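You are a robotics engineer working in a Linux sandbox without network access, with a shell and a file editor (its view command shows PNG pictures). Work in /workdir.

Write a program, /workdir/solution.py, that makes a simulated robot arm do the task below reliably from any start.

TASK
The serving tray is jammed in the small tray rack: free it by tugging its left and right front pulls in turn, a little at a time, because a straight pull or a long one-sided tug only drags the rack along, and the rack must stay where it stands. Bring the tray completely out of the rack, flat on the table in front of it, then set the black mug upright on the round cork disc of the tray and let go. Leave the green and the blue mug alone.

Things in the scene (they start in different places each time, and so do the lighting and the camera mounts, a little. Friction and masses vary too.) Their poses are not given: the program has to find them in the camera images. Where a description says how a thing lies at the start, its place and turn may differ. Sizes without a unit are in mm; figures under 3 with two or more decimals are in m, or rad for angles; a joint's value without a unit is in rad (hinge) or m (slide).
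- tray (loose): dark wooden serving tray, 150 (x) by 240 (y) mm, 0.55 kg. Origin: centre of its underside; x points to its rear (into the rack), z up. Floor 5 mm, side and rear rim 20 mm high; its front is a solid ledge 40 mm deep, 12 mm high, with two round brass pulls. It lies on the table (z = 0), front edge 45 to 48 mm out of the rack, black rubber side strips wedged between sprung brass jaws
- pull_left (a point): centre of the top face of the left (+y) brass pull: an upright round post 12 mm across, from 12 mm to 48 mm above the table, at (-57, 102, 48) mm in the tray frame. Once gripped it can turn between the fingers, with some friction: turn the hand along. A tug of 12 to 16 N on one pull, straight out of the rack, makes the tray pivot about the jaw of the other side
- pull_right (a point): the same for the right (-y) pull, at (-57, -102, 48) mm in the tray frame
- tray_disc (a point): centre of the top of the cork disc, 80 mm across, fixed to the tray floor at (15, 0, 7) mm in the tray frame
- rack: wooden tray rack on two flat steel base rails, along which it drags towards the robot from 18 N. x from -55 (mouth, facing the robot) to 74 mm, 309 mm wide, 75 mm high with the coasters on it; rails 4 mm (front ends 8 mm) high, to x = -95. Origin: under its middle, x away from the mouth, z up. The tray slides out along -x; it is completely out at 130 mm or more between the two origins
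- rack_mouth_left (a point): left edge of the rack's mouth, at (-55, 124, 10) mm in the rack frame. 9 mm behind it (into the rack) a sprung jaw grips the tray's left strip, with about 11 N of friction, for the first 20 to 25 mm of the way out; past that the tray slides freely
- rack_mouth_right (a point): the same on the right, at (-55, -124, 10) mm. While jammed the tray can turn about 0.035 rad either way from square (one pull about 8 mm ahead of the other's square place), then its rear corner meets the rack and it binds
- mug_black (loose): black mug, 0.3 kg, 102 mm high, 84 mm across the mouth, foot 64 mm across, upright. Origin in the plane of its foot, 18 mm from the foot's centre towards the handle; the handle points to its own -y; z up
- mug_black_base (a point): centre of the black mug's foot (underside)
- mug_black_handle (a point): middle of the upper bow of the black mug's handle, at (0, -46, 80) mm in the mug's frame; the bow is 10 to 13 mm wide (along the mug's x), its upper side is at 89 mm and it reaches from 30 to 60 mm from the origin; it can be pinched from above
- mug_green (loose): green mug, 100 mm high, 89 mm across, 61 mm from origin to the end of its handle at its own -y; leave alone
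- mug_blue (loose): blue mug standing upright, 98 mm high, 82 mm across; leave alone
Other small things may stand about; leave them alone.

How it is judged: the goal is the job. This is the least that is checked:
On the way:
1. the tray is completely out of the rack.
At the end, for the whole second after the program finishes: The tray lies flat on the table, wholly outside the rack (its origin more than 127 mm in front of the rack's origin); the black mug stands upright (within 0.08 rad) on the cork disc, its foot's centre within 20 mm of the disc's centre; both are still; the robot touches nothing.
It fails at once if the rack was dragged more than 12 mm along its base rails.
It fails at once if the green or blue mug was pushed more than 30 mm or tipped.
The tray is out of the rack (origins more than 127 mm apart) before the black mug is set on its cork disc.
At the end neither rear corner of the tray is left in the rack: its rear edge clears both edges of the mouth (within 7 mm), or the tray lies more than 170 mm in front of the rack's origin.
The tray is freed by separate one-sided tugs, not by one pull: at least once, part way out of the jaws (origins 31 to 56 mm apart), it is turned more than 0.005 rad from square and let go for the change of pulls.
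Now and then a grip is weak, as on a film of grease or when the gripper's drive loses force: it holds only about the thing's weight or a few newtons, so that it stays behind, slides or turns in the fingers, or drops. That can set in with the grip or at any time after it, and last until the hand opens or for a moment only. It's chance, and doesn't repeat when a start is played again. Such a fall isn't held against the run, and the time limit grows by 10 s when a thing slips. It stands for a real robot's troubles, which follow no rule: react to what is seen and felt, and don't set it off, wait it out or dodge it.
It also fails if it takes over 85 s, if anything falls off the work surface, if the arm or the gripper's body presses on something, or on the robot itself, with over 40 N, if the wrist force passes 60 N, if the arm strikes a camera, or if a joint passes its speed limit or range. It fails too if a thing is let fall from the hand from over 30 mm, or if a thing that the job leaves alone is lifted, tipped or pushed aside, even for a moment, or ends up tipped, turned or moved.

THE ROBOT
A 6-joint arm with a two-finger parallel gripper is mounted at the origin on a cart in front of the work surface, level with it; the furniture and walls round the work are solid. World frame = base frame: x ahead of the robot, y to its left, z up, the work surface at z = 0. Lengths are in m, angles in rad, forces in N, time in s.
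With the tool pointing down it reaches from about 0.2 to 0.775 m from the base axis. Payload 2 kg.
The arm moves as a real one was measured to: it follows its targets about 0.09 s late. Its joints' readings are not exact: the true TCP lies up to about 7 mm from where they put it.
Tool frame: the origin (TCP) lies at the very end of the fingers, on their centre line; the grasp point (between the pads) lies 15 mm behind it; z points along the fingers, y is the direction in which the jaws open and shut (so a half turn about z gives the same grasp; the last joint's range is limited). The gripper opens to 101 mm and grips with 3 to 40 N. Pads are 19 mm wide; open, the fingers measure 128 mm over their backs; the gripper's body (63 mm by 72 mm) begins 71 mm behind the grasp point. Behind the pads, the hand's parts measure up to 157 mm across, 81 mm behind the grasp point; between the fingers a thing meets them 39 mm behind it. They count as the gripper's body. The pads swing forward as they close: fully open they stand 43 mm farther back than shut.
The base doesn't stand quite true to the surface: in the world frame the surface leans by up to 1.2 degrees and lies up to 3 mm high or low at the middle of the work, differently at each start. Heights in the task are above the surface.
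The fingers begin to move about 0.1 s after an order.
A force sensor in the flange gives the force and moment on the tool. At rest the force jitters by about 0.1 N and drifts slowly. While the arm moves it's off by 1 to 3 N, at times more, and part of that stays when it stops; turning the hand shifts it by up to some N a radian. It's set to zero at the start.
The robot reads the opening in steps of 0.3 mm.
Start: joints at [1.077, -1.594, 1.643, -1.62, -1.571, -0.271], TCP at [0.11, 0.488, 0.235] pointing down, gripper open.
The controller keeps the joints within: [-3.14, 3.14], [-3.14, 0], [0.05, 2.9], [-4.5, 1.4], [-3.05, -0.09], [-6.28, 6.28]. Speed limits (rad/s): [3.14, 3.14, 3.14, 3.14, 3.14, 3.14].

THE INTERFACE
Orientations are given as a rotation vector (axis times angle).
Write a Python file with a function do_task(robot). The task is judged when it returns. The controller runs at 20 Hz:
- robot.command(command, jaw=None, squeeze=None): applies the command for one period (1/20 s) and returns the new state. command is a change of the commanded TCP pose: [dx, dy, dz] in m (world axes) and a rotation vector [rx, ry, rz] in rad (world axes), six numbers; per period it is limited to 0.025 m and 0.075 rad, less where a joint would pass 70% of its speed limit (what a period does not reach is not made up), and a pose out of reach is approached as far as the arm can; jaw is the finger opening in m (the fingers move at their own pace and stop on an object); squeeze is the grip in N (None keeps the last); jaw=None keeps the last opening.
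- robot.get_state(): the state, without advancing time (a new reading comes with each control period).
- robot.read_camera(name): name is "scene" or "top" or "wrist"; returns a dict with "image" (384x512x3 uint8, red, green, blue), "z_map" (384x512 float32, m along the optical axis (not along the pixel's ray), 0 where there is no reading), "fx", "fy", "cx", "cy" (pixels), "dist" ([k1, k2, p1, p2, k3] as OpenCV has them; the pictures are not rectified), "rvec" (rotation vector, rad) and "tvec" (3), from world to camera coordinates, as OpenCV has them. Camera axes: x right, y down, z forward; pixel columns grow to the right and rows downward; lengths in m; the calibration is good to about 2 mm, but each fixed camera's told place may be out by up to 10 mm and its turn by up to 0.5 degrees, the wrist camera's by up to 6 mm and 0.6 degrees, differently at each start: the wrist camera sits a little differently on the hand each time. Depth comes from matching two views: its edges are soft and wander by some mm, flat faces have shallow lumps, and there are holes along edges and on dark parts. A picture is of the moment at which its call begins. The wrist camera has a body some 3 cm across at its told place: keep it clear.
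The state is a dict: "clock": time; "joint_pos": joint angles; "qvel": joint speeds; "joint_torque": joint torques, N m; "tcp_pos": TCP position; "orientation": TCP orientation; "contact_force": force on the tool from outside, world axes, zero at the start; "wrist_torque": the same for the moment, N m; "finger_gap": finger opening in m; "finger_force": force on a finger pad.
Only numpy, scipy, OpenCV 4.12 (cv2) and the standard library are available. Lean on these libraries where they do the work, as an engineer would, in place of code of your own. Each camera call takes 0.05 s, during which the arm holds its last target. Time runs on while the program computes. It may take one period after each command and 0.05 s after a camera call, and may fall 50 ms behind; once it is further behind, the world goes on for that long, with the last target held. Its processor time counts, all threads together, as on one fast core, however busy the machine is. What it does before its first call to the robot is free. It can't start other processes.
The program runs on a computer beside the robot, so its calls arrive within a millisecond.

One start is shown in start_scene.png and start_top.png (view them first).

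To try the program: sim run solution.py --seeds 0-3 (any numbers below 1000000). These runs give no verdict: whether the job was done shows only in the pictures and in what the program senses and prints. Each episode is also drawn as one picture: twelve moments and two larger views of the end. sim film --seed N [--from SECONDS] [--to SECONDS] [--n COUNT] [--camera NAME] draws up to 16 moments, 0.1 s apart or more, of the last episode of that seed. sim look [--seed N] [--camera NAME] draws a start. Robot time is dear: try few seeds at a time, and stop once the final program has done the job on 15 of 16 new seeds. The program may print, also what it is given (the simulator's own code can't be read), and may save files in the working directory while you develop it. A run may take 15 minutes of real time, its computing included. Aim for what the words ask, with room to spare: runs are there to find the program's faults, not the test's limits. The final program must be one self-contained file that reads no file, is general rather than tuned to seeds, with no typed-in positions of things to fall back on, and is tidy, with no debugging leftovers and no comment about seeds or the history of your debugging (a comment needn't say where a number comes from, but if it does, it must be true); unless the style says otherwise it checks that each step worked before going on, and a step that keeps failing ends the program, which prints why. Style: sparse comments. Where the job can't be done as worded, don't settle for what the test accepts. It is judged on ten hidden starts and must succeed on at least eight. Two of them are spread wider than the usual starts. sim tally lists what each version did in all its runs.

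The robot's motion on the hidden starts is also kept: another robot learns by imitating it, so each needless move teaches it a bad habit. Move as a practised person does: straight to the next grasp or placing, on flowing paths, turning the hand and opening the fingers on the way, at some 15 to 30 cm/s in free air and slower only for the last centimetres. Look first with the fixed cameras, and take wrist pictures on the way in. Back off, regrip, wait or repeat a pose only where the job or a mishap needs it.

View /workdir/start_scene.png

View /workdir/start_top.png

```bash
cd /workdir; ls -la; sim --help; sim run --help; sim film --help; sim look --help; nproc; python3 -c "import matplotlib"
```

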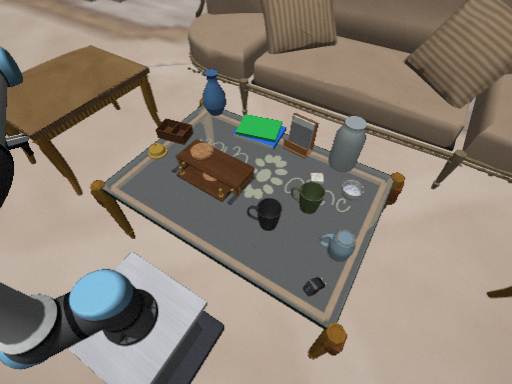

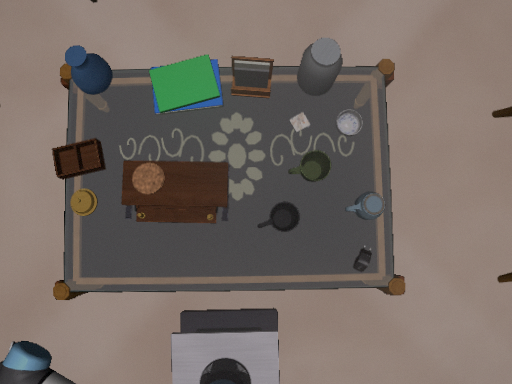

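```text
total 572
drwxr-xr-x  3 agent agent   4096 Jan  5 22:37 .
drwxr-xr-x 23 root  root    4096 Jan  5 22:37 ..
drwxr-xr-x  2 agent agent   4096 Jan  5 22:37 pics
-rw-r--r--  1 agent agent 315203 Jan  1  1970 start_scene.png
-rw-r--r--  1 agent agent 257442 Jan  1  1970 start_top.png
usage: sim [-h] {run,look,film,tally} ...

positional arguments:
  {run,look,film,tally}

options:
  -h, --help            show this help message and exit
usage: sim run [-h] [--seeds SEEDS] [--film] program

positional arguments:
  program

options:
  -h, --help     show this help message and exit
  --seeds SEEDS
  --film
usage: sim film [-h] [--seed SEED] [--from START] [--to STOP] [--n N]
                [--camera CAMERA]

options:
  -h, --help       show this help message and exit
  --seed SEED
  --from START
  --to STOP
  --n N
  --camera CAMERA
usage: sim look [-h] [--seed SEED] [--camera CAMERA]

options:
  -h, --help       show this help message and exit
  --seed SEED
  --camera CAMERA
4
Traceback (most recent call last):
  File "<string>", line 1, in <module>
    import matplotlib
ModuleNotFoundError: No module named 'matplotlib'
```

```bash
cd /workdir; mkdir -p data; cat > grab.py <<'E'
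import pickle, time, os, glob
def do_task(robot):
    d={n:robot.read_camera(n) for n in ("top","scene","wrist")}
    d['top2']=robot.read_camera("top")
    d['state']=robot.get_state()
    k=int(abs(d['top']['tvec'][0])*1e7)
    pickle.dump(d,open(f'/workdir/data/g_{k}.pkl','wb'))
    print('key',k)
    print(d['state'])
    for n in ("top","scene","wrist"): print(n,{a:b for a,b in d[n].items() if a not in('image','z_map')})
E
time sim run grab.py --seeds 0-7; ls data pics
```

```text
seed 0: ran (1.5 s)
  peaks (forces smoothed over 0.04 s; joint_speed as a share of its limit): {'wrist_N': 0.02, 'joint_speed': 0.0}
  printed:
    key 720483
    {'clock': 0.2, 'joint_pos': array([ 1.076688, -1.5939  ,  1.643388, -1.6203  , -1.5708  , -0.271296]), 'qvel': array([-1.18316899e-03,  2.32170135e-04,  7.86866371e-05,  9.04852335e-04,
           -7.82844041e-04,  3.30316591e-04]), 'joint_torque': array([ 2.86484873e-02, -2.17848857e+01, -2.25008127e+01, -2.38716299e+00,
           -1.86227183e-02, -8.53672416e-03]), 'tcp_pos': array([0.11047663, 0.48763956, 0.23499977]), 'orientation': array([-2.45463870e+00, -1.96069781e+00, -2.49112371e-05]), 'contact_force': array([-0.26215356, -0.1043599 , -0.26175431]), 'wrist_torque': array([-0.00508566,  0.00376734, -0.00326767]), 'finger_force': 0.0, 'finger_gap': 0.100748}
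    top {'fx': 463.63981383477284, 'fy': 463.63981383477284, 'cx': 255.7809653853459, 'cy': 201.7019252922754, 'dist': array([-0.13303278,  0.        ,  0.        ,  0.        ,  0.        ]), 'rvec': array([ 2.17246428, -2.17374117,  0.0823359 ]), 'tvec': array([-0.07204834,  0.55381182,  1.34907767])}
    scene {'fx': 274.40307843796717, 'fy': 274.40307843796717, 'cx': 253.93534723558548, 'cy': 192.39777454815453, 'dist': array([-0.00344667,  0.        ,  0.        ,  0.        ,  0.        ]), 'rvec': array([ 2.16994692, -1.27047648,  0.39996878]), 'tvec': array([-0.34677333,  0.36667747,  0.79870529])}
    wrist {'fx': 303.24949608841956, 'fy': 303.24949608841956, 'cx': 255.57592637135613, 'cy': 194.94936706618466, 'dist': array([-0.03479653,  0.        ,  0.        ,  0.        ,  0.        ]), 'rvec': array([-2.69940442,  0.30126073,  0.06405206]), 'tvec': array([-4.78147470e-04,  3.71875820e-01,  6.18928552e-01])}
seed 1: ran (1.5 s)
  peaks (forces smoothed over 0.04 s; joint_speed as a share of its limit): {'wrist_N': 0.02, 'joint_speed': 0.0}
  printed:
    key 749673
    {'clock': 0.2, 'joint_pos': array([ 1.076676, -1.5939  ,  1.6434  , -1.620312, -1.570788, -0.271296]), 'qvel': array([-0.00036117, -0.00055187, -0.00114979, -0.00063436, -0.00014187,
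           -0.00012943]), 'joint_torque': array([-4.56707376e-01, -2.10016142e+01, -2.25526876e+01, -2.42084489e+00,
           -3.44053369e-02, -6.24085251e-04]), 'tcp_pos': array([0.11047885, 0.48763992, 0.23499507]), 'orientation': array([-2.45464183e+00, -1.96067620e+00, -1.75241692e-05]), 'contact_force': array([-0.09872547, -0.08189932, -0.15560384]), 'wrist_torque': array([-0.00062864, -0.00026078,  0.00251835]), 'finger_force': 0.0, 'finger_gap': 0.100748}
    top {'fx': 463.63981383477284, 'fy': 463.63981383477284, 'cx': 255.7809653853459, 'cy': 201.7019252922754, 'dist': array([-0.13303278,  0.        ,  0.        ,  0.        ,  0.        ]), 'rvec': array([ 2.17992992, -2.22171684,  0.05464036]), 'tvec': array([-0.07496734,  0.5170195 ,  1.35937846])}
    scene {'fx': 274.40307843796717, 'fy': 274.40307843796717, 'cx': 253.93534723558548, 'cy': 192.39777454815453, 'dist': array([-0.00344667,  0.        ,  0.        ,  0.        ,  0.        ]), 'rvec': array([ 2.19348499, -1.24535626,  0.41689174]), 'tvec': array([-0.35273896,  0.39231662,  0.77778572])}
    wrist {'fx': 303.24949608841956, 'fy': 303.24949608841956, 'cx': 255.57592637135613, 'cy': 194.94936706618466, 'dist': array([-0.03479653,  0.        ,  0.        ,  0.        ,  0.        ]), 'rvec': array([-2.69940434,  0.30126069,  0.06405206]), 'tvec': array([-4.82524020e-04,  3.71874274e-01,  6.18932579e-01])}
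seed 2: ran (1.5 s)
  peaks (forces smoothed over 0.04 s; joint_speed as a share of its limit): {'wrist_N': 0.02, 'joint_speed': 0.0}
  printed:
    key 671411
    {'clock': 0.2, 'joint_pos': array([ 1.076688, -1.593912,  1.643388, -1.6203  , -1.5708  , -0.271308]), 'qvel': array([-1.67765829e-03,  2.06157762e-03, -6.37341296e-05,  3.90707270e-04,
            2.47836403e-03, -9.55394753e-04]), 'joint_torque': array([ 1.32457648e-01, -2.19563907e+01, -2.24918948e+01, -2.37880164e+00,
           -2.70253638e-02,  3.57197398e-03]), 'tcp_pos': array([0.11047622, 0.4876388 , 0.23500555]), 'orientation': array([-2.45462326e+00, -1.96070961e+00, -4.22529670e-05]), 'contact_force': array([-0.1431017 , -0.19471864, -0.26827277]), 'wrist_torque': array([ 0.0024171 ,  0.00635453, -0.00750109]), 'finger_force': 0.0, 'finger_gap': 0.100748}
    top {'fx': 463.63981383477284, 'fy': 463.63981383477284, 'cx': 255.7809653853459, 'cy': 201.7019252922754, 'dist': array([-0.13303278,  0.        ,  0.        ,  0.        ,  0.        ]), 'rvec': array([ 2.13354505, -2.20041745,  0.07495133]), 'tvec': array([-0.06714119,  0.54129674,  1.37181298])}
    scene {'fx': 274.40307843796717, 'fy': 274.40307843796717, 'cx': 253.93534723558548, 'cy': 192.39777454815453, 'dist': array([-0.00344667,  0.        ,  0.        ,  0.        ,  0.        ]), 'rvec': array([ 2.18411323, -1.23810363,  0.42290306]), 'tvec': array([-0.3566096 ,  0.35616147,  0.79706335])}
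    wrist {'fx': 303.24949608841956, 'fy': 303.24949608841956, 'cx': 255.57592637135613, 'cy': 194.94936706618466, 'dist': array([-0.03479653,  0.        ,  0.        ,  0.        ,  0.        ]), 'rvec': array([-2.69940433,  0.30126096,  0.06405211]), 'tvec': array([-4.87310265e-04,  3.71870074e-01,  6.18936477e-01])}
seed 3: ran (1.5 s)
  peaks (forces smoothed over 0.04 s; joint_speed as a share of its limit): {'wrist_N': 0.02, 'joint_speed': 0.0}
  printed:
    key 820224
    {'clock': 0.2, 'joint_pos': array([ 1.076712, -1.5939  ,  1.643388, -1.620288, -1.5708  , -0.271284]), 'qvel': array([ 0.00090696, -0.00046427, -0.00064081,  0.00074689, -0.00096844,
           -0.00127858]), 'joint_torque': array([ 5.38372238e-01, -2.20058499e+01, -2.24772189e+01, -2.37613521e+00,
            1.28488131e-02,  1.28721768e-02]), 'tcp_pos': array([0.11046303, 0.48763868, 0.23499857]), 'orientation': array([2.45462757e+00, 1.96071306e+00, 7.56957115e-06]), 'contact_force': array([-0.00941441, -0.17756443,  0.06329313]), 'wrist_torque': array([-0.00176057, -0.0021385 , -0.00114216]), 'finger_force': 0.0, 'finger_gap': 0.100748}
    top {'fx': 463.63981383477284, 'fy': 463.63981383477284, 'cx': 255.7809653853459, 'cy': 201.7019252922754, 'dist': array([-0.13303278,  0.        ,  0.        ,  0.        ,  0.        ]), 'rvec': array([ 2.15904318, -2.18637381,  0.08955166]), 'tvec': array([-0.08202244,  0.53185786,  1.36166173])}
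    scene {'fx': 274.40307843796717, 'fy': 274.40307843796717, 'cx': 253.93534723558548, 'cy': 192.39777454815453, 'dist': array([-0.00344667,  0.        ,  0.        ,  0.        ,  0.        ]), 'rvec': array([ 2.21404736, -1.16557995,  0.45400054]), 'tvec': array([-0.35919776,  0.35019889,  0.78495428])}
    wrist {'fx': 303.24949608841956, 'fy': 303.24949608841956, 'cx': 255.57592637135613, 'cy': 194.94936706618466, 'dist': array([-0.03479653,  0.        ,  0.        ,  0.        ,  0.        ]), 'rvec': array([-2.69940442,  0.30126074,  0.06405212]), 'tvec': array([-4.80610530e-04,  3.71872808e-01,  6.18930486e-01])}
seed 4: ran (1.5 s)
  peaks (forces smoothed over 0.04 s; joint_speed as a share of its limit): {'wrist_N': 0.03, 'joint_speed': 0.0}
  printed:
    key 712376
    {'clock': 0.2, 'joint_pos': array([ 1.076664, -1.5939  ,  1.643412, -1.6203  , -1.570788, -0.271308]), 'qvel': array([ 0.00134814,  0.00038616,  0.00196105, -0.00052009,  0.00042331,
            0.00085356]), 'joint_torque': array([-3.28924689e-01, -2.10130070e+01, -2.25587020e+01, -2.41730676e+00,
           -2.75404202e-02, -6.62936293e-03]), 'tcp_pos': array([0.11048079, 0.48763135, 0.23498797]), 'orientation': array([-2.45464918e+00, -1.96068207e+00,  1.71592116e-05]), 'contact_force': array([ 0.15399593, -0.00040065, -0.2109068 ]), 'wrist_torque': array([0.00172475, 0.01084511, 0.00367109]), 'finger_force': 0.0, 'finger_gap': 0.100748}
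    top {'fx': 463.63981383477284, 'fy': 463.63981383477284, 'cx': 255.7809653853459, 'cy': 201.7019252922754, 'dist': array([-0.13303278,  0.        ,  0.        ,  0.        ,  0.        ]), 'rvec': array([ 2.14819771, -2.22384586,  0.09512346]), 'tvec': array([-0.07123767,  0.55790158,  1.33920833])}
    scene {'fx': 274.40307843796717, 'fy': 274.40307843796717, 'cx': 253.93534723558548, 'cy': 192.39777454815453, 'dist': array([-0.00344667,  0.        ,  0.        ,  0.        ,  0.        ]), 'rvec': array([ 2.21965717, -1.27208421,  0.41814292]), 'tvec': array([-0.35232173,  0.37927074,  0.80849299])}
    wrist {'fx': 303.24949608841956, 'fy': 303.24949608841956, 'cx': 255.57592637135613, 'cy': 194.94936706618466, 'dist': array([-0.03479653,  0.        ,  0.        ,  0.        ,  0.        ]), 'rvec': array([-2.6994043 ,  0.30126049,  0.06405201]), 'tvec': array([-4.82875911e-04,  3.71875659e-01,  6.18933244e-01])}
seed 5: ran (1.5 s)
  peaks (forces smoothed over 0.04 s; joint_speed as a share of its limit): {'wrist_N': 0.02, 'joint_speed': 0.0}
  printed:
    key 754248
    {'clock': 0.2, 'joint_pos': array([ 1.0767  , -1.593888,  1.643412, -1.6203  , -1.5708  , -0.271296]), 'qvel': array([-0.00071491, -0.00062975,  0.00113891, -0.00123236,  0.00143066,
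            0.00099186]), 'joint_torque': array([ 3.41173453e-02, -2.20045060e+01, -2.24925292e+01, -2.38591320e+00,
           -2.72929750e-02,  3.26823576e-05]), 'tcp_pos': array([0.11046717, 0.48763419, 0.23498219]), 'orientation': array([ 2.45462023e+00,  1.96070718e+00, -2.71137502e-05]), 'contact_force': array([-0.0929847 , -0.10234645,  0.16143354]), 'wrist_torque': array([-0.00488707, -0.00018661,  0.0080284 ]), 'finger_force': 0.0, 'finger_gap': 0.100748}
    top {'fx': 463.63981383477284, 'fy': 463.63981383477284, 'cx': 255.7809653853459, 'cy': 201.7019252922754, 'dist': array([-0.13303278,  0.        ,  0.        ,  0.        ,  0.        ]), 'rvec': array([ 2.13987137, -2.19117075,  0.08865292]), 'tvec': array([-0.07542481,  0.54373884,  1.36221908])}
    scene {'fx': 274.40307843796717, 'fy': 274.40307843796717, 'cx': 253.93534723558548, 'cy': 192.39777454815453, 'dist': array([-0.00344667,  0.        ,  0.        ,  0.        ,  0.        ]), 'rvec': array([ 2.14486995, -1.25833626,  0.43491133]), 'tvec': array([-0.33993909,  0.40336039,  0.76551074])}
    wrist {'fx': 303.24949608841956, 'fy': 303.24949608841956, 'cx': 255.57592637135613, 'cy': 194.94936706618466, 'dist': array([-0.03479653,  0.        ,  0.        ,  0.        ,  0.        ]), 'rvec': array([-2.69940438,  0.30126099,  0.06405217]), 'tvec': array([-4.84306320e-04,  3.71870657e-01,  6.18933712e-01])}
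seed 6: ran (1.5 s)
  peaks (forces smoothed over 0.04 s; joint_speed as a share of its limit): {'wrist_N': 0.03, 'joint_speed': 0.0}
  printed:
    key 1090683
    {'clock': 0.2, 'joint_pos': array([ 1.076712, -1.593912,  1.643388, -1.620312, -1.5708  , -0.271284]), 'qvel': array([-0.00054268, -0.00049198, -0.00070086,  0.00039034,  0.00167607,
            0.00182405]), 'joint_torque': array([-3.49476971e-01, -2.12305199e+01, -2.25212820e+01, -2.40559403e+00,
           -4.46531966e-02, -2.20779213e-03]), 'tcp_pos': array([0.11046641, 0.48764497, 0.23500675]), 'orientation': array([-2.45461958e+00, -1.96070667e+00, -5.95941601e-05]), 'contact_force': array([ 0.08617635, -0.09429506, -0.18140803]), 'wrist_torque': array([-0.00342772,  0.01123984,  0.00180801]), 'finger_force': 0.0, 'finger_gap': 0.100748}
    top {'fx': 463.63981383477284, 'fy': 463.63981383477284, 'cx': 255.7809653853459, 'cy': 201.7019252922754, 'dist': array([-0.13303278,  0.        ,  0.        ,  0.        ,  0.        ]), 'rvec': array([ 2.2129189 , -2.15573786,  0.06824148]), 'tvec': array([-0.10906831,  0.52621202,  1.37961226])}
    scene {'fx': 274.40307843796717, 'fy': 274.40307843796717, 'cx': 253.93534723558548, 'cy': 192.39777454815453, 'dist': array([-0.00344667,  0.        ,  0.        ,  0.        ,  0.        ]), 'rvec': array([ 2.18612121, -1.27314195,  0.4063096 ]), 'tvec': array([-0.33803853,  0.41144231,  0.79932042])}
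    wrist {'fx': 303.24949608841956, 'fy': 303.24949608841956, 'cx': 255.57592637135613, 'cy': 194.94936706618466, 'dist': array([-0.03479653,  0.        ,  0.        ,  0.        ,  0.        ]), 'rvec': array([-2.69940422,  0.3012605 ,  0.0640521 ]), 'tvec': array([-4.81834748e-04,  3.71873672e-01,  6.18931816e-01])}
seed 7: ran (1.5 s)
  peaks (forces smoothed over 0.04 s; joint_speed as a share of its limit): {'wrist_N': 0.02, 'joint_speed': 0.0}
  printed:
    key 1045536
    {'clock': 0.2, 'joint_pos': array([ 1.076688, -1.5939  ,  1.6434  , -1.6203  , -1.570788, -0.271284]), 'qvel': array([ 2.01907690e-03, -4.26617449e-04, -2.78343612e-04, -7.89209705e-04,
           -8.05319751e-05,  6.10429874e-04]), 'joint_torque': array([ 3.01149175e-01, -2.21473484e+01, -2.24767273e+01, -2.37577702e+00,
           -7.89223531e-03, -6.87276140e-03]), 'tcp_pos': array([0.1104711 , 0.48763773, 0.23499387]), 'orientation': array([-2.45464551e+00, -1.96067913e+00, -1.82291747e-07]), 'contact_force': array([-0.06066678, -0.25443348,  0.08048731]), 'wrist_torque': array([0.00039949, 0.00284116, 0.00215893]), 'finger_force': 0.0, 'finger_gap': 0.100748}
    top {'fx': 463.63981383477284, 'fy': 463.63981383477284, 'cx': 255.7809653853459, 'cy': 201.7019252922754, 'dist': array([-0.13303278,  0.        ,  0.        ,  0.        ,  0.        ]), 'rvec': array([ 2.17309918, -2.20055285,  0.1003519 ]), 'tvec': array([-0.10455363,  0.52679551,  1.33853805])}
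    scene {'fx': 274.40307843796717, 'fy': 274.40307843796717, 'cx': 253.93534723558548, 'cy': 192.39777454815453, 'dist': array([-0.00344667,  0.        ,  0.        ,  0.        ,  0.        ]), 'rvec': array([ 2.12088247, -1.27306494,  0.45261877]), 'tvec': array([-0.34756372,  0.38920957,  0.77130239])}
    wrist {'fx': 303.24949608841956, 'fy': 303.24949608841956, 'cx': 255.57592637135613, 'cy': 194.94936706618466, 'dist': array([-0.03479653,  0.        ,  0.        ,  0.        ,  0.        ]), 'rvec': array([-2.69940425,  0.30126087,  0.06405201]), 'tvec': array([-4.85881388e-04,  3.71873021e-01,  6.18935672e-01])}
8 run
data:
g_1045536.pkl
g_1090683.pkl
g_671411.pkl
g_712376.pkl
g_720483.pkl
g_749673.pkl
g_754248.pkl
g_820224.pkl

pics:

real	0m17.466s
user	0m0.034s
sys	0m0.008s
```

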